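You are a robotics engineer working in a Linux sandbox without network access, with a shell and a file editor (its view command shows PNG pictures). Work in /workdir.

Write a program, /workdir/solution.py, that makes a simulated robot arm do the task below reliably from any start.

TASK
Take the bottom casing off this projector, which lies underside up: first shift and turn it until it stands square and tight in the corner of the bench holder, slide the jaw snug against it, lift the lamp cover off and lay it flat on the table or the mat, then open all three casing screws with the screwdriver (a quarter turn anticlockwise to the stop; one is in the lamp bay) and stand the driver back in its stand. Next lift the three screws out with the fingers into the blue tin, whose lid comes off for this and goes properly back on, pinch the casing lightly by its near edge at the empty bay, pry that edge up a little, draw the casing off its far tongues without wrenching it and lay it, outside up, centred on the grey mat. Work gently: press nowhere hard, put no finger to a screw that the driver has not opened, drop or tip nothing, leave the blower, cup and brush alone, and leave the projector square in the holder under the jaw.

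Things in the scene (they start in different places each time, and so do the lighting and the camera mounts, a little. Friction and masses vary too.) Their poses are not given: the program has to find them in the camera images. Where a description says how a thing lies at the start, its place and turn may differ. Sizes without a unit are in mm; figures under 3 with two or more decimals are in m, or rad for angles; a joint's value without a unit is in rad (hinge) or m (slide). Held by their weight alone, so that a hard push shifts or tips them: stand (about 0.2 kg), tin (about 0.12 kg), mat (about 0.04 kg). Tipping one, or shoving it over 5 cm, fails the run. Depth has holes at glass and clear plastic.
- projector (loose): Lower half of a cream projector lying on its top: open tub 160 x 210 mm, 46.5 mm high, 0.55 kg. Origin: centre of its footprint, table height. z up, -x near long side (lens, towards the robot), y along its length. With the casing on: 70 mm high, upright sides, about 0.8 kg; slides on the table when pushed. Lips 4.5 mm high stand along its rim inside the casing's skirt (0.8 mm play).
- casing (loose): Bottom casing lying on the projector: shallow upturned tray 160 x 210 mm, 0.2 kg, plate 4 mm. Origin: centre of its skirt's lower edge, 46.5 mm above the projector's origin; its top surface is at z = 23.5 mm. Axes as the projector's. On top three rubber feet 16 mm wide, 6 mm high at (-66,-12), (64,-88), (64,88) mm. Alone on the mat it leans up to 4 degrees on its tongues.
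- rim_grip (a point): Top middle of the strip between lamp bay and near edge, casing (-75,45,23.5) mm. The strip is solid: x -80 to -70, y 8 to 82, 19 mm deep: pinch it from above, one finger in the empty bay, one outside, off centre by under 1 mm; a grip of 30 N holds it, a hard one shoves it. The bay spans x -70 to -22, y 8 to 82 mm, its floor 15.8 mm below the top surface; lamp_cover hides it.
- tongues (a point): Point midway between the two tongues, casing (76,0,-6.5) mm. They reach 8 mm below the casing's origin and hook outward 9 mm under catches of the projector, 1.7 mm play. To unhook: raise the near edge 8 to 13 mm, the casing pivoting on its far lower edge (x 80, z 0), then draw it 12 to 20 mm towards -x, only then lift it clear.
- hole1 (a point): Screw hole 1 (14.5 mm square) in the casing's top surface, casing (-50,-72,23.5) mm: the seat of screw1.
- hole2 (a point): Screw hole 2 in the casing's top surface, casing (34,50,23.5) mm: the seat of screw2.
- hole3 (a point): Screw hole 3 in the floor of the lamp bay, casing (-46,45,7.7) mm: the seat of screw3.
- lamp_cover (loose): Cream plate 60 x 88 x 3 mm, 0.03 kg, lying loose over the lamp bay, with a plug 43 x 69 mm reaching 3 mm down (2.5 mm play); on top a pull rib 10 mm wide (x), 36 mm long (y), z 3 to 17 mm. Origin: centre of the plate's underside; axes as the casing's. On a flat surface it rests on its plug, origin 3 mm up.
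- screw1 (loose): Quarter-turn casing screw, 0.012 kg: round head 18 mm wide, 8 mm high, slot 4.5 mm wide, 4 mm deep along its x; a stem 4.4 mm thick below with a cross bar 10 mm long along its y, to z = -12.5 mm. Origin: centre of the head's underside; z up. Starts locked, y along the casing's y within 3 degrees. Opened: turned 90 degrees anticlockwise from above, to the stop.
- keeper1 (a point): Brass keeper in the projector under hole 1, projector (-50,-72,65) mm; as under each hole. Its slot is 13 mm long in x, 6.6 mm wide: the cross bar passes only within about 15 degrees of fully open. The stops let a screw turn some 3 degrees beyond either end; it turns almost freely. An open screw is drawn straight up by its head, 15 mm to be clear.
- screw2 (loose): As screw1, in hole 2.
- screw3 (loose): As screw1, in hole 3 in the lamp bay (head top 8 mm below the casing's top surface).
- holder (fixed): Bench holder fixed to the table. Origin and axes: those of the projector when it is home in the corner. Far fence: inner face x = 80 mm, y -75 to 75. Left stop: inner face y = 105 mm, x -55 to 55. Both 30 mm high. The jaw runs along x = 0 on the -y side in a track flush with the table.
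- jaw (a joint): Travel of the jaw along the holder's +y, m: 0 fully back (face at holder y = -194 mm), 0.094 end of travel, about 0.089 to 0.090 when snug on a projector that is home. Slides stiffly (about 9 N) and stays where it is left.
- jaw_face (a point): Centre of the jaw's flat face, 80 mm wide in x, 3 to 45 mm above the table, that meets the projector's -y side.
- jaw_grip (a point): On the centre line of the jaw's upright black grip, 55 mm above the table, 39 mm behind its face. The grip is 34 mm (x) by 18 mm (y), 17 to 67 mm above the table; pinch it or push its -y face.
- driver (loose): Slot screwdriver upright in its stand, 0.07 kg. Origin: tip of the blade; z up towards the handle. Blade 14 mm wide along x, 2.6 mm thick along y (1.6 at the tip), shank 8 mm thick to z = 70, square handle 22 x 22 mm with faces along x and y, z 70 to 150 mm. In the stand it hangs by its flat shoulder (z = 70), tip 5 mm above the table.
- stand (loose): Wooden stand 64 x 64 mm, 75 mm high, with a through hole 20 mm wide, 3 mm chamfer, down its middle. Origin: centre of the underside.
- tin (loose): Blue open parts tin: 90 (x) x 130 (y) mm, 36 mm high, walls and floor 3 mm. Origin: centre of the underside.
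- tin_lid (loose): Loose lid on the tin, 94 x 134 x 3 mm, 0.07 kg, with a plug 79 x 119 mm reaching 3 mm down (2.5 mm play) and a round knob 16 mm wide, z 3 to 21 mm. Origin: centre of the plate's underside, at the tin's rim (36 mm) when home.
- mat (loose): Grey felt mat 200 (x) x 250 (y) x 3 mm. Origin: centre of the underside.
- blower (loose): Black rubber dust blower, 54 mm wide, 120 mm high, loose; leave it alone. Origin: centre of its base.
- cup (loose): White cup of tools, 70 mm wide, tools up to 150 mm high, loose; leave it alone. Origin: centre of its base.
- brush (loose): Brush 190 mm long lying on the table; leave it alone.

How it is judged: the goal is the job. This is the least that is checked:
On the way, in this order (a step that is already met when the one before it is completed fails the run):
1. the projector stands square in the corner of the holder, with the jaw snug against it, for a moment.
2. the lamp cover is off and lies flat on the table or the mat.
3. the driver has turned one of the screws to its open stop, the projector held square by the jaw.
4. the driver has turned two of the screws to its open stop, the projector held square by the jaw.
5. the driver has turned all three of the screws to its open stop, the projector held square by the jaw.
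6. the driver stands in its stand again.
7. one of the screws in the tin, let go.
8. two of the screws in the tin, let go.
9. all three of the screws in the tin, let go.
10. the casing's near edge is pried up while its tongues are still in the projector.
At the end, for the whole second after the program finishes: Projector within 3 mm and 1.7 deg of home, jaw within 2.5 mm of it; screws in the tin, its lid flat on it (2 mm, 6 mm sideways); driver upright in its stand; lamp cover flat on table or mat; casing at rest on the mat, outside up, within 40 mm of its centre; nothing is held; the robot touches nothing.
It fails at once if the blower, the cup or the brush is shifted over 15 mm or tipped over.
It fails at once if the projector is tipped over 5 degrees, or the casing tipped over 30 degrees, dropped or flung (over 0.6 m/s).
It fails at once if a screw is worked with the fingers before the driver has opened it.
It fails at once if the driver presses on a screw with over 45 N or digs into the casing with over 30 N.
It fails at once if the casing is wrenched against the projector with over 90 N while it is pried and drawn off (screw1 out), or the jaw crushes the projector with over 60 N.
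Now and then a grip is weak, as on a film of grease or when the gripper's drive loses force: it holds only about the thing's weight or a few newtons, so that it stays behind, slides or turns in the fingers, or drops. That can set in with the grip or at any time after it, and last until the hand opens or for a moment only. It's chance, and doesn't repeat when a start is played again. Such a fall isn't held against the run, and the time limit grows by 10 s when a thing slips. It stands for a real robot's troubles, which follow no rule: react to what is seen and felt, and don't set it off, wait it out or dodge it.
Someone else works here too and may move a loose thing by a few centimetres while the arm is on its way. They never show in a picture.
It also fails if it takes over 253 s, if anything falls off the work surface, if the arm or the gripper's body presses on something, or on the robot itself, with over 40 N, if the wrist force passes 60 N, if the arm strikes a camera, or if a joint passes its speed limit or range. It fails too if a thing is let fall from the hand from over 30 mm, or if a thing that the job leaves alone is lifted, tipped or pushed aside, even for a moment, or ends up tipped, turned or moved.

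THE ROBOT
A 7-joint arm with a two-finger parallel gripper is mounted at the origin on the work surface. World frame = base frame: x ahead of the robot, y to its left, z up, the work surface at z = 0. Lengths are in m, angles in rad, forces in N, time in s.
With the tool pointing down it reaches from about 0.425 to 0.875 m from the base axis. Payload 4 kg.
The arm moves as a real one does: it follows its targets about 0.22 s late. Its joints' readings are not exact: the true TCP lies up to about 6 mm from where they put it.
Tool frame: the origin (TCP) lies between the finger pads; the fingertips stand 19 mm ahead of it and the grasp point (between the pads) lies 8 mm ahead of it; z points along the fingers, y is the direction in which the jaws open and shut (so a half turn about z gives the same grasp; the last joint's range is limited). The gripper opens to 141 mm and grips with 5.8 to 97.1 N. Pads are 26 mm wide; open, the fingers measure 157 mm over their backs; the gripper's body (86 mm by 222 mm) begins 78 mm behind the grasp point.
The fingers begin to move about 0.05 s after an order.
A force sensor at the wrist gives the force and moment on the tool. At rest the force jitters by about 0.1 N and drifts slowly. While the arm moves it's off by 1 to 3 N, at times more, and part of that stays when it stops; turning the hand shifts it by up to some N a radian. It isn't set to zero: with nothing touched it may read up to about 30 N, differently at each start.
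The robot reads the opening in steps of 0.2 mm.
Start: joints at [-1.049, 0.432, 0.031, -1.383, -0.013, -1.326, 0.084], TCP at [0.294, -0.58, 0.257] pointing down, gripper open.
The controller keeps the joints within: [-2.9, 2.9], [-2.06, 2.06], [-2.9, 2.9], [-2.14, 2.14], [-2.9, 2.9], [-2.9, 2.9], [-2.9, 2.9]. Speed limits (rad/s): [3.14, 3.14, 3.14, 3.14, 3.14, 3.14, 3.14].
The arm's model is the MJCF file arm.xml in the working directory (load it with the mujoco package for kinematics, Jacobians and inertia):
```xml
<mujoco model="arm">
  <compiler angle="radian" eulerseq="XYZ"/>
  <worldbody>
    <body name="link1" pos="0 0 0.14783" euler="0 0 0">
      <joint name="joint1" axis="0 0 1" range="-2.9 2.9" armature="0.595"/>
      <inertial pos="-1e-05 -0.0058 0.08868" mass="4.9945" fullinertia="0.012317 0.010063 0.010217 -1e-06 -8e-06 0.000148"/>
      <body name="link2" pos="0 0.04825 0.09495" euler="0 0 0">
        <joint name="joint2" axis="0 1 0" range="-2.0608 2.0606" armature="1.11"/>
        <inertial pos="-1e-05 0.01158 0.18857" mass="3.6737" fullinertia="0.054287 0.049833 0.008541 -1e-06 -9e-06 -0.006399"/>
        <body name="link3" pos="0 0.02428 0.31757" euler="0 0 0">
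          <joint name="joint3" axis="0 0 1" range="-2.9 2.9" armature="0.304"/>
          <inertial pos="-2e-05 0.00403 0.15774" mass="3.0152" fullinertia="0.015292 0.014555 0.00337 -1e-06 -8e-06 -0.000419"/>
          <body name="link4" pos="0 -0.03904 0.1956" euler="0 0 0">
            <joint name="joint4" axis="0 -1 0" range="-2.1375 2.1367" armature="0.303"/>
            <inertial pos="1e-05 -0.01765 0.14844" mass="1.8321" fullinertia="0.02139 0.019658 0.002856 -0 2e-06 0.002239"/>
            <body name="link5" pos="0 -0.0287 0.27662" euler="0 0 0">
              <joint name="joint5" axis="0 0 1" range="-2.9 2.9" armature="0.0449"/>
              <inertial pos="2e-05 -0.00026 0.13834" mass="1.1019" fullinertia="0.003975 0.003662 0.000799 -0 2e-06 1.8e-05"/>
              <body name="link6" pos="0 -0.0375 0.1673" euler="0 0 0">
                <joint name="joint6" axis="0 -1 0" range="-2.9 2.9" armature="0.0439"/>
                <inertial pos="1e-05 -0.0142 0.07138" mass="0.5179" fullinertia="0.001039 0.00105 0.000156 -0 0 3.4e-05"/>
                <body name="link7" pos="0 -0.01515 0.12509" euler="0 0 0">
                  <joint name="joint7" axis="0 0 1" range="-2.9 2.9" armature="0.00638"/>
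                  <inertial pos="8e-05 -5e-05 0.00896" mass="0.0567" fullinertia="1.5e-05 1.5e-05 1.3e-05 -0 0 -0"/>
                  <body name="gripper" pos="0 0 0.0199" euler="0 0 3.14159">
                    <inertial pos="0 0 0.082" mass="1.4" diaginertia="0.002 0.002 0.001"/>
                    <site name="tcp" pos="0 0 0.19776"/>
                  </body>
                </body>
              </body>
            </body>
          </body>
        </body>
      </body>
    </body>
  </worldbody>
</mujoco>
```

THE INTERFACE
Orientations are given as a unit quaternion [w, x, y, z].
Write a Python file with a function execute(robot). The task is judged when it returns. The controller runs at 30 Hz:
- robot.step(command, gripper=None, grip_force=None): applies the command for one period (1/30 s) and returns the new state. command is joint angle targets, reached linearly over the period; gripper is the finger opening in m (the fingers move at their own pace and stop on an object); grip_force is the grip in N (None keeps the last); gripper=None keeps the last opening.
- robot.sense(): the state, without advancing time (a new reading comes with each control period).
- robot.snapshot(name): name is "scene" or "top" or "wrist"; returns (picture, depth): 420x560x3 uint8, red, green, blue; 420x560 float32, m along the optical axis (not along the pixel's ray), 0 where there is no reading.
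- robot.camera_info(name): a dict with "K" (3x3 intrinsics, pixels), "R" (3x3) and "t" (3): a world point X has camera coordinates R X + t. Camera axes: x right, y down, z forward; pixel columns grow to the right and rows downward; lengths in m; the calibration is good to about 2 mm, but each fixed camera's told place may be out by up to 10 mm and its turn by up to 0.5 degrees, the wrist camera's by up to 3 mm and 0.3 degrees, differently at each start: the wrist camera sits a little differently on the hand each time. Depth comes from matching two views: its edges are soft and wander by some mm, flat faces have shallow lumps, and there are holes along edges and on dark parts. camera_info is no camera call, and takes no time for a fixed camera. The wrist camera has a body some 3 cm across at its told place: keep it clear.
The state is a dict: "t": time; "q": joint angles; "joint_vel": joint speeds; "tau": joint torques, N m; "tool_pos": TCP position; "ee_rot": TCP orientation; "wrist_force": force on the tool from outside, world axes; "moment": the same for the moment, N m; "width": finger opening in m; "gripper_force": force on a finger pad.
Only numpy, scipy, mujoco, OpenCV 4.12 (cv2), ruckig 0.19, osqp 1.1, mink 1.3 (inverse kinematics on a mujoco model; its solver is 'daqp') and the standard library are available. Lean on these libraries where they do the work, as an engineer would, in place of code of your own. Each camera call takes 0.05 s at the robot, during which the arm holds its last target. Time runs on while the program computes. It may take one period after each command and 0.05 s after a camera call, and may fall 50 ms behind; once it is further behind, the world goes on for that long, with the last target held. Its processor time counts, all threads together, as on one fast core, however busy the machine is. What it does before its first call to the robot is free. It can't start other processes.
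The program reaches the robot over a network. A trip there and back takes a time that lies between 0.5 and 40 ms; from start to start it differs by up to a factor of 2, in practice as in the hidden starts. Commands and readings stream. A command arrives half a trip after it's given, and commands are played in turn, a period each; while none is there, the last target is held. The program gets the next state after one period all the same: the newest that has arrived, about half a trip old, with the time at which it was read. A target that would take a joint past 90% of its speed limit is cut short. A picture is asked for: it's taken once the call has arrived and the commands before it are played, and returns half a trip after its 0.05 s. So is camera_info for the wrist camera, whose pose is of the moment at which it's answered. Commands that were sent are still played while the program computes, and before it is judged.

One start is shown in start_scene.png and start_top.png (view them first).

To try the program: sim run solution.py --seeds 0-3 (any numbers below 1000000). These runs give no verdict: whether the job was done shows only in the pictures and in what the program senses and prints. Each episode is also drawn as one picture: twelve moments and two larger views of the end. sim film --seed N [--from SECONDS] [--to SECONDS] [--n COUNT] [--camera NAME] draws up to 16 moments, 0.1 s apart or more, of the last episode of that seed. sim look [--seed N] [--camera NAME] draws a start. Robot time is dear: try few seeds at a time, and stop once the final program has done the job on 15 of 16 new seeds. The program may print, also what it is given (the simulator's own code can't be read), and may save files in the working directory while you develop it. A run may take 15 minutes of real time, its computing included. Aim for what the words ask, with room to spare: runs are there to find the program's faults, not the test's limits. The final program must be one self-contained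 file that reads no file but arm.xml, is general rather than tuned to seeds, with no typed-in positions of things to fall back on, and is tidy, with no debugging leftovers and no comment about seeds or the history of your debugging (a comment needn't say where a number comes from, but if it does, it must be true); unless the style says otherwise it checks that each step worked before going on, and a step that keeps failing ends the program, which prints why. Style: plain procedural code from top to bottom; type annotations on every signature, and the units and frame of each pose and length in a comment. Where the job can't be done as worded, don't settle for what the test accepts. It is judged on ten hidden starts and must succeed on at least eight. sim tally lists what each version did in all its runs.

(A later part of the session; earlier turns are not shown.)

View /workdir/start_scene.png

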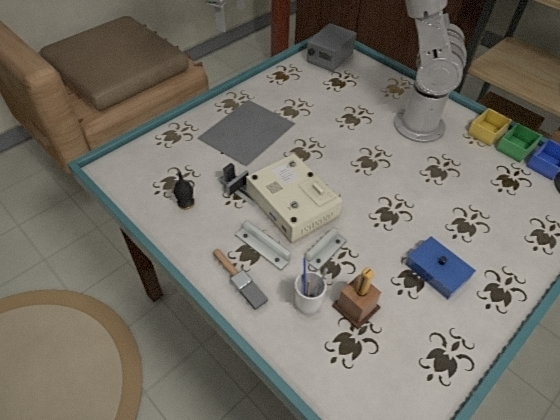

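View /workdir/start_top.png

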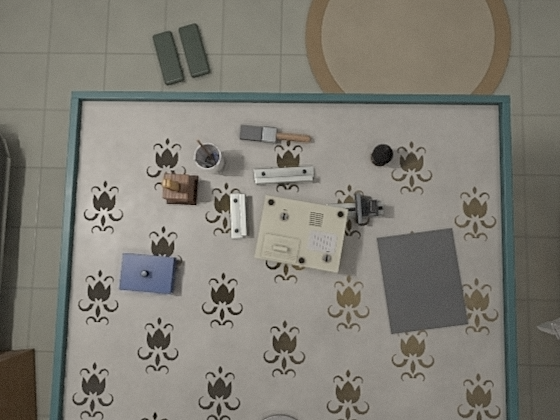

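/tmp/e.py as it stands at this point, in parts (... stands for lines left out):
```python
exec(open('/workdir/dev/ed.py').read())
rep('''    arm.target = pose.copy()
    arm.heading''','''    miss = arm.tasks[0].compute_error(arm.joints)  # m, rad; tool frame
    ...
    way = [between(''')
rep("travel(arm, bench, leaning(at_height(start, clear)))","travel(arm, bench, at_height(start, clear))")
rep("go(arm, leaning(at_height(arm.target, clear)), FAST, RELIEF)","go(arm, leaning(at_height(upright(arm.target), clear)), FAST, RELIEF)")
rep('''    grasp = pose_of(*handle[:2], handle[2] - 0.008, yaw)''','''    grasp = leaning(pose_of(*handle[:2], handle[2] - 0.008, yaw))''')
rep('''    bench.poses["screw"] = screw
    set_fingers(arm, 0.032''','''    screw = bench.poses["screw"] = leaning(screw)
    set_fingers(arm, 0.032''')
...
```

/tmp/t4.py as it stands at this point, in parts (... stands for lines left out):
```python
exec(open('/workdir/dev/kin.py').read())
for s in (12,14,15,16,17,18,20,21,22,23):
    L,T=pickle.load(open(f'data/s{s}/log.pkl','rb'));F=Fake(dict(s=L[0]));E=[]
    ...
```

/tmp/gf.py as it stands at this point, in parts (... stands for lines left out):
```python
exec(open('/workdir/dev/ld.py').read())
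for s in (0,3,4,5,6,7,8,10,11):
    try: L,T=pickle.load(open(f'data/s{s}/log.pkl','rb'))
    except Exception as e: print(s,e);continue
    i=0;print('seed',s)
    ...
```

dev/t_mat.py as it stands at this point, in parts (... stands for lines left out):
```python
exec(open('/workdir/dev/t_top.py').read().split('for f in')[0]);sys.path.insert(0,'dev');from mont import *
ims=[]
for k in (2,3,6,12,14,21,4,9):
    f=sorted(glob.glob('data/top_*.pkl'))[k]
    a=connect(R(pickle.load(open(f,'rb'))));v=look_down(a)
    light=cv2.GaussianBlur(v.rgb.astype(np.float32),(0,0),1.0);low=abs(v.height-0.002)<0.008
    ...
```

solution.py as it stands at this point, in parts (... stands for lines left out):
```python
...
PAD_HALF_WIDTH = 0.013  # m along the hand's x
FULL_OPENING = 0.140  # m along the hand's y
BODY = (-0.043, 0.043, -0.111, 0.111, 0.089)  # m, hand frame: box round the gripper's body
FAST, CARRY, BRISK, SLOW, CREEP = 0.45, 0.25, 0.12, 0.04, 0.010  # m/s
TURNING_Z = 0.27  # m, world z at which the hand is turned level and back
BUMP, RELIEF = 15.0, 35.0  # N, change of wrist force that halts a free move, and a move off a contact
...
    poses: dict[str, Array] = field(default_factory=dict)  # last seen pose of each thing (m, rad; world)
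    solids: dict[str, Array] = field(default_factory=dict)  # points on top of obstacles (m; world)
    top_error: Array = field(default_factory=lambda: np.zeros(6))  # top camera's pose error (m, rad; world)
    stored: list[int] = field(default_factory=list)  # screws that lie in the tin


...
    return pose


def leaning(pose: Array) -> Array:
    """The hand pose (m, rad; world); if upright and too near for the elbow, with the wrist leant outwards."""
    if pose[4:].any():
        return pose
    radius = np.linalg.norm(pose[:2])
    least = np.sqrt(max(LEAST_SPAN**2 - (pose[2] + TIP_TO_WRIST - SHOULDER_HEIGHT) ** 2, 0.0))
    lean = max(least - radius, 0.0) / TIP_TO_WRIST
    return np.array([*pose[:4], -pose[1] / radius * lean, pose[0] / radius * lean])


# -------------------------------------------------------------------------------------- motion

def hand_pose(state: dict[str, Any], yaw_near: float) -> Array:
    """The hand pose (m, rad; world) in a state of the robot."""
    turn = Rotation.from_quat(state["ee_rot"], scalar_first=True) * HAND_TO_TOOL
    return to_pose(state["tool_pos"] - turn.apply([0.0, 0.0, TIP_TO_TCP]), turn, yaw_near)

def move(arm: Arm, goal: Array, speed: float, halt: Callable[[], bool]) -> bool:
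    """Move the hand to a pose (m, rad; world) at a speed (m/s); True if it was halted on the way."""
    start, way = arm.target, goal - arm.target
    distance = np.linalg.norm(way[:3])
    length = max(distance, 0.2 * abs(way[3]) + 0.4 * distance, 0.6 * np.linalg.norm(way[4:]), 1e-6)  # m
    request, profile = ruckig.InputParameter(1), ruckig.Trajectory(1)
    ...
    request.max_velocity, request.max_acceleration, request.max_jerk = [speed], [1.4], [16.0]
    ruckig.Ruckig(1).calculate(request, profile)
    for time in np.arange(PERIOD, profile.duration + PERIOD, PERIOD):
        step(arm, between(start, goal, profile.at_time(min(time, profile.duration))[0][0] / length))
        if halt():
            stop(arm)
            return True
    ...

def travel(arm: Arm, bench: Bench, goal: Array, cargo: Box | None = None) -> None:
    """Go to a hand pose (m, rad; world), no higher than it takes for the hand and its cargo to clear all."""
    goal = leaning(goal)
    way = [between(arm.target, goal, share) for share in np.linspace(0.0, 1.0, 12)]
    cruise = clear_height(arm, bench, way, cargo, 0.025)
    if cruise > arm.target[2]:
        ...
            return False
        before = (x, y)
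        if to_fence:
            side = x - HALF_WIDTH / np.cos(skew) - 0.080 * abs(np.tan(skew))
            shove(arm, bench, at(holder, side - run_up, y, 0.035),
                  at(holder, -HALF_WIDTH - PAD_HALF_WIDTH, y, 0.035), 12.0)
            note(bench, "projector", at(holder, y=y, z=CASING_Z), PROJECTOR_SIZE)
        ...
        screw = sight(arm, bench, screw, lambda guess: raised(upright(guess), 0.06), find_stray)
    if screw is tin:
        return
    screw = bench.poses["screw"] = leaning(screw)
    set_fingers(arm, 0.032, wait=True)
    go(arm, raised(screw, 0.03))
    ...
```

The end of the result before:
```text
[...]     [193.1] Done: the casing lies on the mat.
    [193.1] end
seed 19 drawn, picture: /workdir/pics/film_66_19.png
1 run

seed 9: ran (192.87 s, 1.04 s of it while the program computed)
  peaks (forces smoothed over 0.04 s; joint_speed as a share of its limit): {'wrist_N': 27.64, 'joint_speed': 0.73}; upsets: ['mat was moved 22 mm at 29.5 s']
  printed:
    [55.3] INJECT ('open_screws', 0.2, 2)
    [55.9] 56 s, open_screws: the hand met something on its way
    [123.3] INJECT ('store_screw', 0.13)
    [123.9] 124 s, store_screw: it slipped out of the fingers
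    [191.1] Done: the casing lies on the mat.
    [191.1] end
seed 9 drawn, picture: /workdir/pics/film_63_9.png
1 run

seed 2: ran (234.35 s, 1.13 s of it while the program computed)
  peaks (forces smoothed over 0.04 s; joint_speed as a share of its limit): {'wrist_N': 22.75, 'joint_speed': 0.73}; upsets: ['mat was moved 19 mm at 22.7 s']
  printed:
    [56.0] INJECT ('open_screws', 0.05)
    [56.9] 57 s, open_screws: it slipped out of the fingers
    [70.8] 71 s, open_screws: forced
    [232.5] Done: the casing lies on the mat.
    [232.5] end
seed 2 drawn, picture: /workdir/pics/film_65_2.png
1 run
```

```bash
cd /workdir && cat > /tmp/e.py <<'E'
exec(open('/workdir/dev/ed.py').read())
rep('0.45, 0.25, 0.12, 0.04, 0.010','0.45, 0.20, 0.12, 0.04, 0.010')
rep('''            side = x - HALF_WIDTH / np.cos(skew) - 0.080 * abs(np.tan(skew))
''','''            side = x - HALF_WIDTH / np.cos(skew) - (FULL_OPENING / 2 + 0.01) * abs(np.tan(skew))
''')
save()
E
python /tmp/e.py; awk 'length>118{print FILENAME": "FNR": "length}' solution.py; python - <<'E'
import ast,re
src=open('/workdir/solution.py').read();t=ast.parse(src)
for n in ast.walk(t):
    if isinstance(n,ast.FunctionDef):
        if n.returns is None or any(a.annotation is None for a in n.args.args): print('annot',n.name)
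        if len(re.findall(r'\b'+n.name+r'\b',src))<2: print('unused',n.name)
for n in t.body:
    if isinstance(n,ast.FunctionDef) and not ast.get_docstring(n): print('doc',n.name)
for c in set(re.findall(r'\b[A-Z][A-Z_]{2,}\b',src)):
    if len(re.findall(r'\b'+c+r'\b',src))<2: print('const',c)
E
grep -n "print\|seed" solution.py; sed -n 28,105p solution.py; sed -n '/^def shove/,/^def sight_cover/p;/^def driver_is_secure/,/^def sight_lid/p' solution.py
```

```text
unused execute
const MORPH_TOPHAT
const MORPH_CLOSE
const RETR_EXTERNAL
const INTER_LINEAR
const CHAIN_APPROX_NONE
const MORPH_ELLIPSE
const MORPH_OPEN
1708:            print(f"{arm.state['t']:.0f} s, {job.__name__}: {fault}")
1731:        print(f"Stopped: {fault}.")
1733:        print("Done: the casing lies on the mat.")
from scipy.spatial.transform import Rotation

Array = np.ndarray
Box = tuple[float, ...]  # m, in a named frame: least x, most x, least y, most y and perhaps lowest z

QUARTER = np.pi / 2  # rad
TRIES = 6

# The robot.
PERIOD = 1 / 30  # s
TIP_TO_TCP = 0.019  # m along the hand's z
TIP_TO_WRIST = 0.362  # m along the hand's z, to the axis of joint 6
SHOULDER_HEIGHT = 0.243  # m, world z of the axis of joint 2
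LEAST_SPAN = 0.480  # m from shoulder to wrist with the elbow nearly folded
EASY_REACH = (0.475, 0.705)  # m from the base axis, for an upright hand on the table
HAND_TO_TOOL = Rotation.from_euler("x", np.pi)
PAD_HALF_WIDTH = 0.013  # m along the hand's x
FULL_OPENING = 0.140  # m along the hand's y
BODY = (-0.043, 0.043, -0.111, 0.111, 0.089)  # m, hand frame: box round the gripper's body
FAST, CARRY, BRISK, SLOW, CREEP = 0.45, 0.20, 0.12, 0.04, 0.010  # m/s
TURNING_Z = 0.27  # m, world z at which the hand is turned level and back
BUMP, RELIEF = 15.0, 35.0  # N, change of wrist force that halts a free move, and a move off a contact
WEAK_GRIP = 10.0  # N on a pad, below which a hold is not trusted
STICTION = np.array([0.0, 0.003, 0.0, 0.003, 0.0, 0.0011, 0.0])  # rad of lead that frees a joint
SERVO_MEMORY = 0.22  # s in which a joint's servo takes its friction over

# The casing; m, casing frame unless noted.
CASING_Z = 0.0465  # world z of the casing's origin on the projector
CASING_TOP = 0.0235
HALF_WIDTH, HALF_LENGTH = 0.080, 0.105  # along x and y; the projector's too
FEET = np.array([[-0.066, -0.012], [0.064, -0.088], [0.064, 0.088]])
FOOT_RISE = 0.0043  # middle of a foot's black part above the top surface
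SEATS = np.array([[-0.050, -0.072, 0.0235], [0.034, 0.050, 0.0235], [-0.046, 0.045, 0.0077]])
SCREW_ORDER = (1, 2, 0)  # rows of SEATS
COVER_TOP = (-0.046, 0.045, 0.0265)
RIM_GRIP = (-0.075, 0.045, 0.0235)
RIM_DEPTH = 0.0135  # of the fingertips below the top when they pinch the rim
DRAW = 0.014  # towards -x, off the tongues
PRY_ANGLE = 0.068  # rad about the far lower edge, which raises the near edge 11 mm

# The other things; m, each in its own frame.
HEAD_HEIGHT, SLOT_DEPTH = 0.008, 0.004  # of a screw
SCREW_AREA = 2.3e-4  # m^2 that a lying screw covers
DRIVER_TOP, DRIVER_GRIP, DRIVER_SHOULDER = 0.150, 0.082, 0.070  # above the tip
DRIVER_HANDLE, HANDLE_HALF_WIDTH = 0.110, 0.011  # the handle's middle above the tip, and half its side
RIB_HEIGHT, KNOB_HEIGHT = 0.014, 0.018  # above the top faces of the lamp cover and of the lid
TIN_RIM, TIN_FLOOR, LID_PLATE = 0.036, 0.003, 0.003  # heights
LEANS = 0.1  # rad, a tilt of the lid that is more than its plug's height can give
TIN_PLACES = ((0.015, -0.028), (0.015, 0.028), (-0.015, 0.0))  # x, y at which the screws are put
FENCE_HEIGHT, FENCE_THICKNESS = 0.030, 0.014  # of the holder's fence and stop
JAW_OPEN, JAW_BACK = -0.194, 0.048  # holder y of the open jaw's face; from there to the grip's back

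# Sizes of things as obstacles on the table; m, own frame: x, y and height.
PROJECTOR_SIZE = (0.160, 0.210, 0.088)
COVER_SIZE = (0.060, 0.088, 0.020)
STAND_SIZE = (0.080, 0.080, 0.075)
HANDLE_SIZE = (0.044, 0.044, 0.155)
TIN_SIZE = (0.094, 0.134, 0.057)
OPEN_TIN_SIZE = (0.094, 0.134, TIN_RIM)
LID_SIZE = (0.094, 0.134, 0.024)
MAT_SIZE = (0.200, 0.250, 0.003)

# Boxes round held things; m, hand frame.
COVER_CARGO = (-0.044, 0.044, -0.030, 0.030, -0.008)
LID_CARGO = (-0.070, 0.070, -0.080, 0.080, -0.009)
SCREW_CARGO = (-0.012, 0.012, -0.012, 0.012, -0.014)
CASING_CARGO = (-0.150, 0.060, -0.155, 0.005, -0.025)

# Finger openings with which things are approached and let go; m along the hand's y.
COVER_OPENING, DRIVER_OPENING, LID_OPENING, SCREW_OPENING, RIM_OPENING = 0.035, 0.045, 0.040, 0.036, 0.028


class Fault(Exception):
    """A step did not have the effect that it should."""


@dataclass
class Arm:
def shove(arm: Arm, bench: Bench, start: Array, end: Array, force: float) -> bool:
    """Push along the hand's x from start until a force (N) stops it; True if at end (both m, rad; world)."""
    clear = 0.10  # m, world z at which the fingertips pass over the projector
    travel(arm, bench, at_height(start, clear))
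    settle(arm, 0.004)
    go(arm, leaning(start), BRISK, 8.0)
    settle(arm, 0.003)
    stopped = press(arm, force, (leaning(at(end, x=-0.002)), 0.055), (leaning(at(end, x=0.030)), 0.016))
    miss = local(end, measured(arm)[:3])[0]
    go(arm, at(arm.target, x=-0.008), BRISK, RELIEF)
    go(arm, leaning(at_height(upright(arm.target), clear)), FAST, RELIEF)
    return stopped and abs(miss) < 0.004


def locate_holder(arm: Arm, bench: Bench) -> None:
    """Find the holder, from a hand pose that also shows the projector and is kept for that."""
    set_fingers(arm, FULL_OPENING)
    bench.poses["lookout"] = at(bench.poses["projector"], 0.04, 0.04, 0.23)
    travel(arm, bench, bench.poses["lookout"])
    bench.poses["holder"] = find_holder(look(arm))


def sight_projector(arm: Arm, bench: Bench, find: Callable[[View, Array], Array]) -> Array:
    """The projector's x, y (m) and skew (rad) in the holder frame, by a finder of its casing or its rim."""
    holder = bench.poses["holder"]
    set_fingers(arm, FULL_OPENING)
    travel(arm, bench, bench.poses["lookout"])
    projector = upright(find(look(arm), holder))
    note(bench, "projector", projector, PROJECTOR_SIZE)
    return np.array([*local(holder, projector[:3])[:2], projector[3] - holder[3]])


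def seat_projector(arm: Arm, bench: Bench, find: Callable[[View, Array], Array], slack: float) -> bool:
    """Push the projector to the fence and the stop until it is seen within slack (m); True if it was at once."""
    holder = bench.poses["holder"]
    run_up = PAD_HALF_WIDTH + 0.008  # m from the projector's side to the hand's origin before a push
    before = (np.inf, np.inf)
    for pushes in range(4):
        x, y, skew = sight_projector(arm, bench, find)  # m, rad; holder frame, as are the pushes below
        square = abs(skew) * HALF_LENGTH < slack
        to_fence, to_stop = x < -slack or not square, y < -slack
        if not to_fence and not to_stop:
            return pushes == 0
        if square and np.hypot(x, y) < 0.006 and np.hypot(x - before[0], y - before[1]) < 0.0007:
            bench.poses["holder"] = at(holder, x, y)  # pushing gains nothing, so the corner is here
            return False
        before = (x, y)
        if to_fence:
            side = x - HALF_WIDTH / np.cos(skew) - (FULL_OPENING / 2 + 0.01) * abs(np.tan(skew))
            shove(arm, bench, at(holder, side - run_up, y, 0.035),
                  at(holder, -HALF_WIDTH - PAD_HALF_WIDTH, y, 0.035), 12.0)
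            note(bench, "projector", at(holder, y=y, z=CASING_Z), PROJECTOR_SIZE)
        if to_stop:
            side = y - HALF_LENGTH - 0.06 * abs(skew)
            set_fingers(arm, 0.104)  # m, one finger on each side of the jaw
            shove(arm, bench, at(holder, -0.001, side - run_up, 0.042, QUARTER),
                  at(holder, 0.0, -HALF_LENGTH - PAD_HALF_WIDTH, 0.042, QUARTER), 12.0)
    raise Fault("the projector will not go into the corner")


def close_jaw(arm: Arm, bench: Bench) -> None:
    """Push the jaw by the back of its grip until it meets the projector."""
    holder = bench.poses["holder"]
    behind, z = JAW_BACK + PAD_HALF_WIDTH, 0.048  # m, holder frame: the hand's origin from the jaw's face
    start = at(holder, 0.0, JAW_OPEN - behind - 0.008, z, QUARTER)
    snug = at(holder, 0.0, -HALF_LENGTH - behind, z, QUARTER)
    set_fingers(arm, 0.004)
    require(shove(arm, bench, start, snug, 20.0), "the jaw did not come to a stop at the projector")


def clamp_projector(arm: Arm, bench: Bench) -> None:
    """Seat the projector in the holder, close the jaw on it and see that it has stayed square."""
    seat_projector(arm, bench, find_casing, 0.0013)
    close_jaw(arm, bench)
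    require(seat_projector(arm, bench, find_casing, 0.002), "the projector was not square under the jaw")


def check_projector(arm: Arm, bench: Bench) -> None:
    """See that the open projector is still home, and clamp it again if the casing has dragged it."""
    if not seat_projector(arm, bench, find_tub, 0.0023):
        close_jaw(arm, bench)


def sight_cover(arm: Arm, bench: Bench) -> Array:
def driver_is_secure(arm: Arm) -> bool:
    """Whether the driver is held firmly and sits in the hand as it was taken up."""
    x, _, z, _, _, lean = arm.grip  # m, rad; hand frame
    return firm(arm) and abs(x) < 0.006 and abs(z + DRIVER_GRIP) < 0.005 and abs(lean) < 0.04


def lower_into_stand(arm: Arm, stand: Array) -> None:
    """Feel for the hole in the stand's top (m, rad; world) with the driver's tip, lower it in and let go."""
    offsets = 0.005 * np.array([(0, 0), (1, 0), (-1, 0), (0, 1), (0, -1), (1, 1), (-1, -1), (1, -1), (-1, 1)])
    home = hand_for(raised(stand, -DRIVER_SHOULDER), arm.grip)
    if arm.target[2] > home[2] + DRIVER_SHOULDER:
        for x, y in offsets:  # m, stand frame
            home = hand_for(at(stand, x, y, -DRIVER_SHOULDER), arm.grip)
            go(arm, raised(home, DRIVER_SHOULDER + 0.008), FAST, RELIEF)
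            settle(arm, 0.001)
            if not press(arm, 3.0, (raised(home, DRIVER_SHOULDER - 0.012), 0.025)):
                break
            go(arm, raised(home, DRIVER_SHOULDER + 0.008), BRISK, RELIEF)
        else:
            raise Fault("the blade does not find the stand's hole")
    set_down(arm, home)
    let_go(arm, DRIVER_OPENING, 0.09)


def pick_up_driver(arm: Arm, bench: Bench, stand: Array) -> None:
    """Find the fallen driver near its stand (m, rad; world) or elsewhere, and pinch its handle from above."""
    handle = search(arm, bench, [bench.poses["driver"], stand, bench.poses["projector"]],
                    lambda view: find_fallen_driver(view, stand))
    handle = sight(arm, bench, handle, lambda guess: pose_of(*guess[:2], guess[2] + 0.12),
                   lambda view, _: find_fallen_driver(view, stand))
    bench.poses["driver"] = handle
    yaw = bearing(handle) + np.clip(nearest_turn(handle[3] - bearing(handle), 0.0), -2.75, 2.75)
    slope = np.arcsin(rotation(handle).as_matrix()[2, 0])
    grasp = leaning(pose_of(*handle[:2], handle[2] - 0.008, yaw))
    set_fingers(arm, 0.04)
    travel(arm, bench, raised(grasp, 0.03))
    set_fingers(arm, 0.04, wait=True)
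    feel_down(arm, grasp)
    pinch(arm, (0.019, 0.028), 45.0)
    arm.crosswise = True
    tip_z = handle[2] - measured(arm)[2] - DRIVER_HANDLE * np.sin(slope)  # m, hand frame
    arm.grip = np.array([-DRIVER_HANDLE * np.cos(slope), 0.0, tip_z, 0.0, 0.0, QUARTER - slope])
    go(arm, raised(arm.target, 0.03), BRISK)


def lay_driver_flat(arm: Arm, bench: Bench) -> None:
    """Lay the driver that is held across the fingers on bare table."""
    go(arm, at_height(arm.target, TURNING_Z))
    go(arm, upright(arm.target))
    spot = free_spot(bench, arm.target, DRIVER_HANDLE)
    spot[3] = bearing(spot) + QUARTER
    tip = at(spot, -DRIVER_HANDLE, 0.0, HANDLE_HALF_WIDTH)
    lying = hand_for(swung(tip, tip, QUARTER), arm.grip)
    cargo = (-DRIVER_HANDLE, 0.04, -HANDLE_HALF_WIDTH, HANDLE_HALF_WIDTH, min(arm.grip[2], 0.0) - 0.02)
    travel(arm, bench, raised(lying, 0.03), cargo)
    set_down(arm, lying)
    bench.poses["driver"] = spot
    let_go(arm, 0.04, 0.05)


def stand_driver_up(arm: Arm, bench: Bench, stand: Array) -> None:
    """Turn the hand level and put the driver held across its fingers into the stand (m, rad; world)."""
    level_arm = (-0.42, 0.0, -0.115, 0.115)  # m, stand frame: box round the level hand and wrist
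    points = np.vstack([points for name, points in bench.solids.items() if name != "stand"])

    def room(turned: Array) -> float:
        wrist_reach = np.linalg.norm(at(turned, x=-TIP_TO_WRIST)[:2])  # m from the base axis
        clear = gaps(points[points[:, 2] > 0.06], turned, level_arm).min(initial=0.04)
        return clear - 0.2 * abs(wrist_reach - 0.74)

    stand = max((pose_of(*stand[:3], bearing(stand) + turn) for turn in np.radians(np.arange(-120, 121, 10))),
                key=room)
    go(arm, at_height(arm.target, TURNING_Z))
    arm.grip = find_driver_grip(look(arm), QUARTER)
    require(arm.grip[5] < QUARTER + 0.1, "the driver is held blade up, so the wrist would meet the table")
    above = at_height(hand_for(stand, arm.grip), TURNING_Z)
    go(arm, upright(above))
    go(arm, above)
    arm.grip = find_driver_grip(look(arm), QUARTER)
    require(arm.grip[5] < QUARTER + 0.1, "the driver is held blade up, so the wrist would meet the table")
    lower_into_stand(arm, stand)
    go(arm, at_height(arm.target, TURNING_Z))
    go(arm, at_height(stand, TURNING_Z))


def gather_driver(arm: Arm, bench: Bench) -> None:
    """Find the empty stand and the fallen driver, and stand the driver in it."""
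    set_fingers(arm, FULL_OPENING)
    stand = sight(arm, bench, bench.poses["stand"], lambda guess: pose_of(*guess[:2], 0.17),
                  lambda view, _: find_stand(view))
    note(bench, "stand", stand, STAND_SIZE)
    bench.poses["stand"] = pose_of(*stand[:3])
    bench.solids.pop("handle", None)
    pick_up_driver(arm, bench, stand)
    stand_driver_up(arm, bench, stand)


def driver_in_stand(arm: Arm, bench: Bench) -> Array:
    """Pose (m, rad; world) of the top of the driver in its stand, where it is first put if it has fallen."""
    bench.poses.setdefault("driver", bench.poses["stand"])
    last_known(arm, bench, "driver")
    with suppress(Fault):
        return sight_driver(arm, bench)
    gather_driver(arm, bench)
    return sight_driver(arm, bench)


def return_driver(arm: Arm, bench: Bench) -> None:
    """Stand the driver back in its stand."""
    if arm.holding and arm.crosswise:
        lay_driver_flat(arm, bench)
    if arm.holding:
        arm.grip, stand = find_driver_grip(look(arm)), bench.poses["stand"]
        # A hand that must lean to hold the driver upright does so sideways, which the elbow can follow.
        yaw = stand[3] if abs(arm.grip[5]) < 0.05 else bearing(stand) - QUARTER
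        stand = sight(arm, bench, stand,
                      lambda guess: upright(hand_for(at(pose_of(*guess[:2], 0.092, yaw), x=-0.045), arm.grip)),
                      lambda view, _: find_stand(view), driver_box(arm.grip))
        stand[3] = yaw
        note(bench, "stand", stand, STAND_SIZE)
        arm.grip = find_driver_grip(look(arm))
        travel(arm, bench, hand_for(raised(stand, 0.016), arm.grip), driver_box(arm.grip))
        lower_into_stand(arm, stand)
    driver_in_stand(arm, bench)


def take_driver(arm: Arm, bench: Bench) -> None:
    """Draw the driver out of its stand, its blade along the hand's x."""
    top = driver_in_stand(arm, bench)
    grasp = raised(top, DRIVER_GRIP - DRIVER_TOP)
    reach_for(arm, grasp, DRIVER_OPENING, DRIVER_TOP - DRIVER_GRIP + 0.008)
    pinch(arm, (0.019, 0.025), 45.0)
    arm.crosswise = False
    try:
        go(arm, raised(arm.target, DRIVER_SHOULDER + 0.016), 0.2, 10.0)
        arm.grip = find_driver_grip(look(arm))
    except Fault:
        put_back(arm, grasp, DRIVER_OPENING)
        raise
    if not driver_is_secure(arm):
        lower_into_stand(arm, raised(top, DRIVER_SHOULDER - DRIVER_TOP))
        raise Fault("the driver is loose in the fingers")
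    del bench.solids["handle"]


def check_driver(arm: Arm, view: View, rest: Array) -> None:
    """If the driver is loose, stand its blade on a flat place (m, rad; world) and quickly grip it afresh."""
    arm.grip = find_driver_grip(view)
    if driver_is_secure(arm):
        return
    if abs(arm.grip[5]) < 0.05:  # rad; leaning further it would topple
        standing = hand_for(rest, upright(arm.grip))
        if arm.target[2] > standing[2] + 0.003:
            go(arm, at_height(standing, arm.target[2]), SLOW)
            press(arm, 2.0, (raised(standing, 0.002), SLOW), (raised(standing, -0.003), CREEP))
        settle(arm)
        set_fingers(arm, 0.030, wait=True)
        pinch(arm, (0.019, 0.025), 45.0)
    raise Fault("the driver was loose in the fingers")


def short_of_open(screw: Array, seat: Array) -> float:
    """How far (rad) a screw is from a quarter turn on its seat (both poses m, rad; world)."""
    return nearest_turn(seat[3] + QUARTER - screw[3], 0.0, np.pi)


def turn_screw(arm: Arm, screw: Array, seat: Array) -> None:
    """Put the blade into the slot of a screw's top over its seat (m, rad; world) and turn it to the stop."""
    grip = upright(arm.grip)
    slot = pose_of(*screw[:2], screw[2] - SLOT_DEPTH, nearest_turn(screw[3], seat[3] + 0.7, np.pi))
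    for sideways in (0.0, 0.0012, -0.0012):  # m, across the slot
        home = hand_for(at(slot, y=sideways), grip)
        go(arm, raised(home, SLOT_DEPTH + 0.003), BRISK, RELIEF)
        settle(arm, 0.0004)
        press(arm, 2.0, (raised(home, -0.004), CREEP))
        if measured(arm)[2] < home[2] + SLOT_DEPTH / 2:
            break
        go(arm, raised(home, SLOT_DEPTH + 0.003), BRISK, RELIEF)
    else:
        raise Fault("the blade does not find the slot")
    tip = at(raised(arm.target, 0.0004), *grip[:3])
    # The blade has some 15 degrees of play in the slot, so the screw meets its stop at about 108.
    turned = hand_for(pose_of(*tip[:3], seat[3] + np.radians(114)), grip)
    # The moment's reading drifts as the hand turns, so only a sudden rise (N m) means a hard stop.
    move(arm, turned, 0.27, lambda: arm.loads[0][5] - arm.loads[-1][5] > 0.2)
    settle(arm, 0.002, 20.0)
    go(arm, at(arm.target, turn=-0.2))
    go(arm, raised(arm.target, 0.006), SLOW, RELIEF)
    go(arm, raised(arm.target, 0.010), FAST, RELIEF)
    check_driver(arm, look(arm), pose_of(*tip[:3], arm.target[3]))


def open_screws(arm: Arm, bench: Bench, shut: list[int]) -> None:
    """Turn the shut screws with the driver, striking each off the list once it is seen open."""
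    if arm.holding and not arm.crosswise:
        arm.grip = find_driver_grip(look(arm))
    if arm.holding and not driver_is_secure(arm):
        return_driver(arm, bench)
    if not arm.holding:
        take_driver(arm, bench)
    seats = [at(bench.poses["projector"], *seat) for seat in SEATS]
    for _ in range(2 * len(shut) + 1):
        index = shut[0]
        beside = at(seats[index], x=-0.016)
        travel(arm, bench, hand_for(raised(beside, HEAD_HEIGHT + 0.014), arm.grip), driver_box(arm.grip))
        view = look(arm)
        check_driver(arm, view, at(seats[index], -0.008, 0.018))
        screws = {}
        for other in list(shut):
            with suppress(Fault):
                screws[other] = find_screw(view, seats[other])
                if abs(short_of_open(screws[other], seats[other])) < 0.14:
                    shut.remove(other)
        if not shut:
            return
        require(index in screws, "a screw is not to be seen")
        if index in shut:
            turn_screw(arm, screws[index], seats[index])
            shut.append(shut.pop(0))
    raise Fault("a screw will not open")


# ------------------------------------------------------------------------ the tin and the screws

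def sight_lid(arm: Arm, bench: Bench) -> Array:
```

```bash
cd /workdir && cat > /tmp/t5.py <<'E'
exec(open('/workdir/dev/kin.py').read())
import solution as S
for s in (1,2,9,13,19,3,4,5,6,7,8,11):
    L,T=pickle.load(open(f'data/s{s}/log.pkl','rb'));F=Fake(dict(s=L[0]));E=[]
    for x in L:
        F.q=x['qc'];d=hand_pose(F.sense(),x['cmd'][3])-x['cmd'];E.append([np.linalg.norm(d[:3])*1e3,np.linalg.norm(d[3:]),abs(x['qc'][3]),abs(x['qc'][6])])
    E=np.array(E);i=E[:,2].argmax();print(s,E.max(0),L[i]['fn'][:5],np.linalg.norm(L[i]['cmd'][:2]))
S.STICTION=S.STICTION*0
fs=sorted(glob.glob('data/top_*.pkl'));o=pickle.load(open(fs[0],'rb'))
M=[]
for f in fs:
    b=survey(connect(Fake(pickle.load(open(f,'rb')))));m=b.poses['mat'];M.append([np.linalg.norm(m[:2]),m[3]-bearing(m),np.linalg.norm(b.poses['tin'][:2]),np.linalg.norm(b.poses['stand'][:2])])
print(np.min(M,0),np.max(M,0),np.sort(np.array(M)[:,0]))
for r in (0.54,0.52,0.51,0.50,0.49,0.48):
    F=Fake(o);a=connect(F);out=[]
    for rel in (-0.45,-0.65,-0.85):
        mat=pose_of(r*np.cos(-.65),r*np.sin(-.65),.003,-.65+rel);p=rim_hand(swung(raised(mat, 0.008), at(mat, x=HALF_WIDTH), -0.05))
        try: go(a,raised(p,0.2));go(a,p);out.append((round(np.linalg.norm(p[:2]),3),round(abs(F.q[3]),3),(measured(a)-p)[:3].round(4)))
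        except Fault: out.append('X')
    print(r,*out)
E
python /tmp/t5.py
```

```text
1 [0.0002 0.     2.0738 2.1339] ['move', '<genexpr>', 'press', 'set_down', 'remove_lid'] 0.4799122328235526
2 [1.902  0.0026 2.1225 2.6561] ['move', 'go', 'shove', 'seat_projector', 'clamp_projector'] 0.43222686869361937
9 [0.0001 0.     2.0977 2.0654] ['move', 'go', 'shove', 'seat_projector', 'clamp_projector'] 0.4608457865202411
13 [0.0002 0.     2.1173 1.8637] ['move', 'go', 'shove', 'seat_projector', 'clamp_projector'] 0.45316178518665284
19 [1.5193 0.0021 2.1225 1.9668] ['move', 'go', 'shove', 'seat_projector', 'clamp_projector'] 0.4355725469600073
3 [0.0003 0.     2.1093 2.0452] ['settle', 'shove', 'seat_projector', 'attempt', 'execute'] 0.45597152022026805
4 [0.0003 0.     2.0766 1.9681] ['move', '<genexpr>', 'press', 'set_down', 'remove_lid'] 0.4786695431016882
5 [0.0002 0.     2.1123 2.0497] ['move', 'go', 'shove', 'seat_projector', 'attempt'] 0.449009829128376
6 [0.0001 0.     2.1002 1.9815] ['move', 'go', 'shove', 'seat_projector', 'attempt'] 0.4600209430053036
7 [0.0003 0.     2.1121 2.6847] ['move', 'go', 'shove', 'seat_projector', 'attempt'] 0.4446137384696969
8 [0.0003 0.     2.1131 2.1491] ['move', 'go', 'shove', 'seat_projector', 'attempt'] 0.4290554801908483
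11 [0.0001 0.     2.1156 1.8907] ['move', 'go', 'shove', 'seat_projector', 'attempt'] 0.40118739205623066
[ 0.5247 -0.8218  0.51    0.4979] [ 0.6351 -0.5089  0.723   0.7071] [0.5247 0.5337 0.5467 0.5522 0.5594 0.5665 0.5747 0.5754 0.5777 0.5789 0.5808 0.5859 0.5867 0.5899 0.5902 0.5905 0.6114 0.6122 0.619  0.6207 0.621  0.6225 0.6256 0.6351]
0.54 (np.float64(0.497), np.float64(2.071), array([-0.,  0.,  0.])) (np.float64(0.513), np.float64(2.026), array([0., 0., 0.])) (np.float64(0.531), np.float64(1.977), array([0., 0., 0.]))
0.52 (np.float64(0.477), np.float64(2.118), array([-0.,  0.,  0.])) (np.float64(0.494), np.float64(2.074), array([ 0., -0.,  0.])) (np.float64(0.511), np.float64(2.025), array([ 0., -0., -0.]))
0.51 (np.float64(0.467), np.float64(2.122), array([ 0.0014, -0.0007,  0.0005])) (np.float64(0.484), np.float64(2.097), array([ 0., -0.,  0.])) (np.float64(0.501), np.float64(2.049), array([ 0., -0.,  0.]))
0.5 (np.float64(0.457), np.float64(2.122), array([ 0.0032, -0.0016,  0.001 ])) (np.float64(0.474), np.float64(2.12), array([-0.,  0.,  0.])) (np.float64(0.492), np.float64(2.072), array([-0.,  0.,  0.]))
0.49 X (np.float64(0.464), np.float64(2.122), array([ 0.0016, -0.0008,  0.0005])) (np.float64(0.482), np.float64(2.096), array([ 0., -0., -0.]))
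0.48 X (np.float64(0.454), np.float64(2.122), array([ 0.0034, -0.0016,  0.0011])) (np.float64(0.472), np.float64(2.119), array([-0.,  0., -0.]))
```

```bash
cd /workdir && cat > /tmp/e.py <<'E'
exec(open('/workdir/dev/ed.py').read())
cut('def leaning(','# -------------------------------------------------------------------------------------- motion','''def leaning(pose: Array) -> Array:
    """The hand pose (m, rad; world), leant outwards about the fingertips if the elbow cannot fold enough."""
    outwards = np.array([0.0, 0.0, 0.0, 0.0, -np.sin(bearing(pose)), np.cos(bearing(pose))])
    lean = 0.0  # rad
    for _ in range(2):
        wrist = at(pose + lean * outwards, z=TIP_TO_WRIST)
        least = np.sqrt(max(LEAST_SPAN**2 - (wrist[2] - SHOULDER_HEIGHT) ** 2, 0.0))  # m from the base axis
        lean = np.clip(lean + (least - np.linalg.norm(wrist[:2])) / TIP_TO_WRIST, 0.0, 0.45)
        if lean == 0.0:
            break
    return pose + lean * outwards


''')
rep('''    start, way = arm.target, goal - arm.target
''','''    start, goal = arm.target, leaning(goal)
    way = goal - start
''')
rep('''        step(arm, between(start, goal, profile.at_time(min(time, profile.duration))[0][0] / length))
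''','''        share = profile.at_time(min(time, profile.duration))[0][0] / length
        step(arm, leaning(between(start, goal, share)))
''')
rep('''    goal = leaning(goal)
    way = [between(''','''    way = [between(''')
rep('go(arm, leaning(start), BRISK, 8.0)','go(arm, start, BRISK, 8.0)')
rep('(leaning(at(end, x=-0.002)), 0.055), (leaning(at(end, x=0.030)), 0.016)','(at(end, x=-0.002), 0.055), (at(end, x=0.030), 0.016)')
rep('go(arm, leaning(at_height(upright(arm.target), clear)), FAST, RELIEF)','go(arm, at_height(arm.target, clear), FAST, RELIEF)')
rep('grasp = leaning(pose_of(*handle[:2], handle[2] - 0.008, yaw))','grasp = pose_of(*handle[:2], handle[2] - 0.008, yaw)')
rep('screw = bench.poses["screw"] = leaning(screw)','bench.poses["screw"] = screw')
rep('''    stored: list[int]''','''    turned: set[int] = field(default_factory=set)  # screws that the driver has been put to
    stored: list[int]''')
rep('''                if abs(short_of_open(screws[other], seats[other])) < 0.14:''','''                if other in bench.turned and -0.25 < short_of_open(screws[other], seats[other]) < 0.06:''')
rep('''            turn_screw(arm, screws[index], seats[index])
''','''            bench.turned.add(index)
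            turn_screw(arm, screws[index], seats[index])
''')
rep('''LEANS = 0.1  # rad, a tilt of the lid that is more than its plug's height can give
''','')
rep('''JAW_OPEN, JAW_BACK''','''LEANS = 0.1  # rad, a tilt from which on the lid counts as leaning on something
JAW_OPEN, JAW_BACK''')
rep('''LEANS = 0.1  # rad, a tilt from which on the lid counts as leaning on something
JAW_OPEN, JAW_BACK = -0.194, 0.048  # holder y of the open jaw's face; from there to the grip's back
''','''JAW_OPEN, JAW_BACK = -0.194, 0.048  # holder y of the open jaw's face; from there to the grip's back
LEANS = 0.1  # rad, the tilt above which the lid counts as leaning on something
''')
save()
E
python /tmp/e.py; grep -n "leaning" solution.py; cat > /tmp/t5.py <<'E'
exec(open('/workdir/dev/kin.py').read())
import solution as S
S.STICTION=S.STICTION*0
ERR=[];rs=S.step
def st(arm,pose,*a):
    rs(arm,pose,*a);d=measured(arm)-pose;ERR.append([np.linalg.norm(d[:3])*1e3,np.linalg.norm(d[3:]),np.linalg.norm(pose[4:])])
S.step=st
fs=sorted(glob.glob('data/top_*.pkl'));o=pickle.load(open(fs[0],'rb'))
for r in (0.52,0.50,0.48):
    F=Fake(o);a=connect(F);ERR.clear()
    mat=pose_of(r*np.cos(-.65),r*np.sin(-.65),.003,-.65-.45);p=rim_hand(swung(raised(mat, 0.008), at(mat, x=HALF_WIDTH), -0.05))
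    go(a,raised(p,0.2));go(a,p);print(r,np.max(ERR,0),a.target-p)
for x in (0.45,0.40,0.36,0.33):
    F=Fake(o);a=connect(F);b=survey(a);go(a,pose_of(.55,0,.28));ERR.clear();F.Q.clear();t=time.time()
    shove(a,b,pose_of(x,0,.035),pose_of(.47,0,.035),12);print(x,np.max(ERR,0),abs(np.diff(F.Q,axis=0)).max()*30,(time.time()-t)/len(ERR))
E
python /tmp/t5.py; cp solution.py dev/final_candidate1.py; sim run solution.py --seeds 1000-1003
```

```text
78:LEANS = 0.1  # rad, the tilt above which the lid counts as leaning on something
243:def leaning(pose: Array) -> Array:
342:    start, goal = arm.target, leaning(goal)
352:        step(arm, leaning(between(start, goal, share)))
1397:    if abs(arm.grip[5]) < 0.05:  # rad; leaning further it would topple
0.52 [0.0001 0.     0.05  ] [0. 0. 0. 0. 0. 0.]
0.5 [0.0001 0.     0.05  ] [0.     0.     0.     0.     0.0244 0.046 ]
0.48 [0.     0.     0.0723] [0.     0.     0.     0.     0.0495 0.0948]
0.45 [0.0001 0.     0.0128] 1.0661201120532326 0.0008136799793369723
0.4 [0.     0.     0.1555] 1.0421356702028306 0.000816068698450462
0.36 [0.     0.     0.2772] 0.9377548385914025 0.0008523949122024795
0.33 [0.     0.     0.3742] 0.8665988406419189 0.0008548724163863739
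seed 1000: ran (183.99 s, 0.53 s of it while the program computed)
  peaks (forces smoothed over 0.04 s; joint_speed as a share of its limit): {'wrist_N': 23.67, 'joint_speed': 0.73}; upsets: ['mat was moved 30 mm at 0.8 s']
  printed:
    47 s, remove_cover: the hand met something on its way
    128 s, store_screw: the grip is weak
    Done: the casing lies on the mat.
seed 1001: ran (176.76 s, 0.19 s of it while the program computed)
  peaks (forces smoothed over 0.04 s; joint_speed as a share of its limit): {'wrist_N': 24.25, 'joint_speed': 0.73}; upsets: ['mat was moved 31 mm at 29.2 s']
  printed:
    43 s, remove_cover: the grip is weak
    Done: the casing lies on the mat.
seed 1002: ran (167.69 s, 0.32 s of it while the program computed)
  peaks (forces smoothed over 0.04 s; joint_speed as a share of its limit): {'wrist_N': 22.67, 'joint_speed': 0.73}
  printed:
    Done: the casing lies on the mat.
seed 1003: ran (174.05 s, 0.37 s of it while the program computed)
  peaks (forces smoothed over 0.04 s; joint_speed as a share of its limit): {'wrist_N': 24.55, 'joint_speed': 0.73}; upsets: ['mat was moved 34 mm at 0.7 s']
  printed:
    Done: the casing lies on the mat.
seed 1000 drawn, picture: /workdir/pics/film_70_1000.png
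seed 1001 drawn, picture: /workdir/pics/film_70_1001.png
seed 1002 drawn, picture: /workdir/pics/film_70_1002.png
seed 1003 drawn, picture: /workdir/pics/film_70_1003.png
4 run
```

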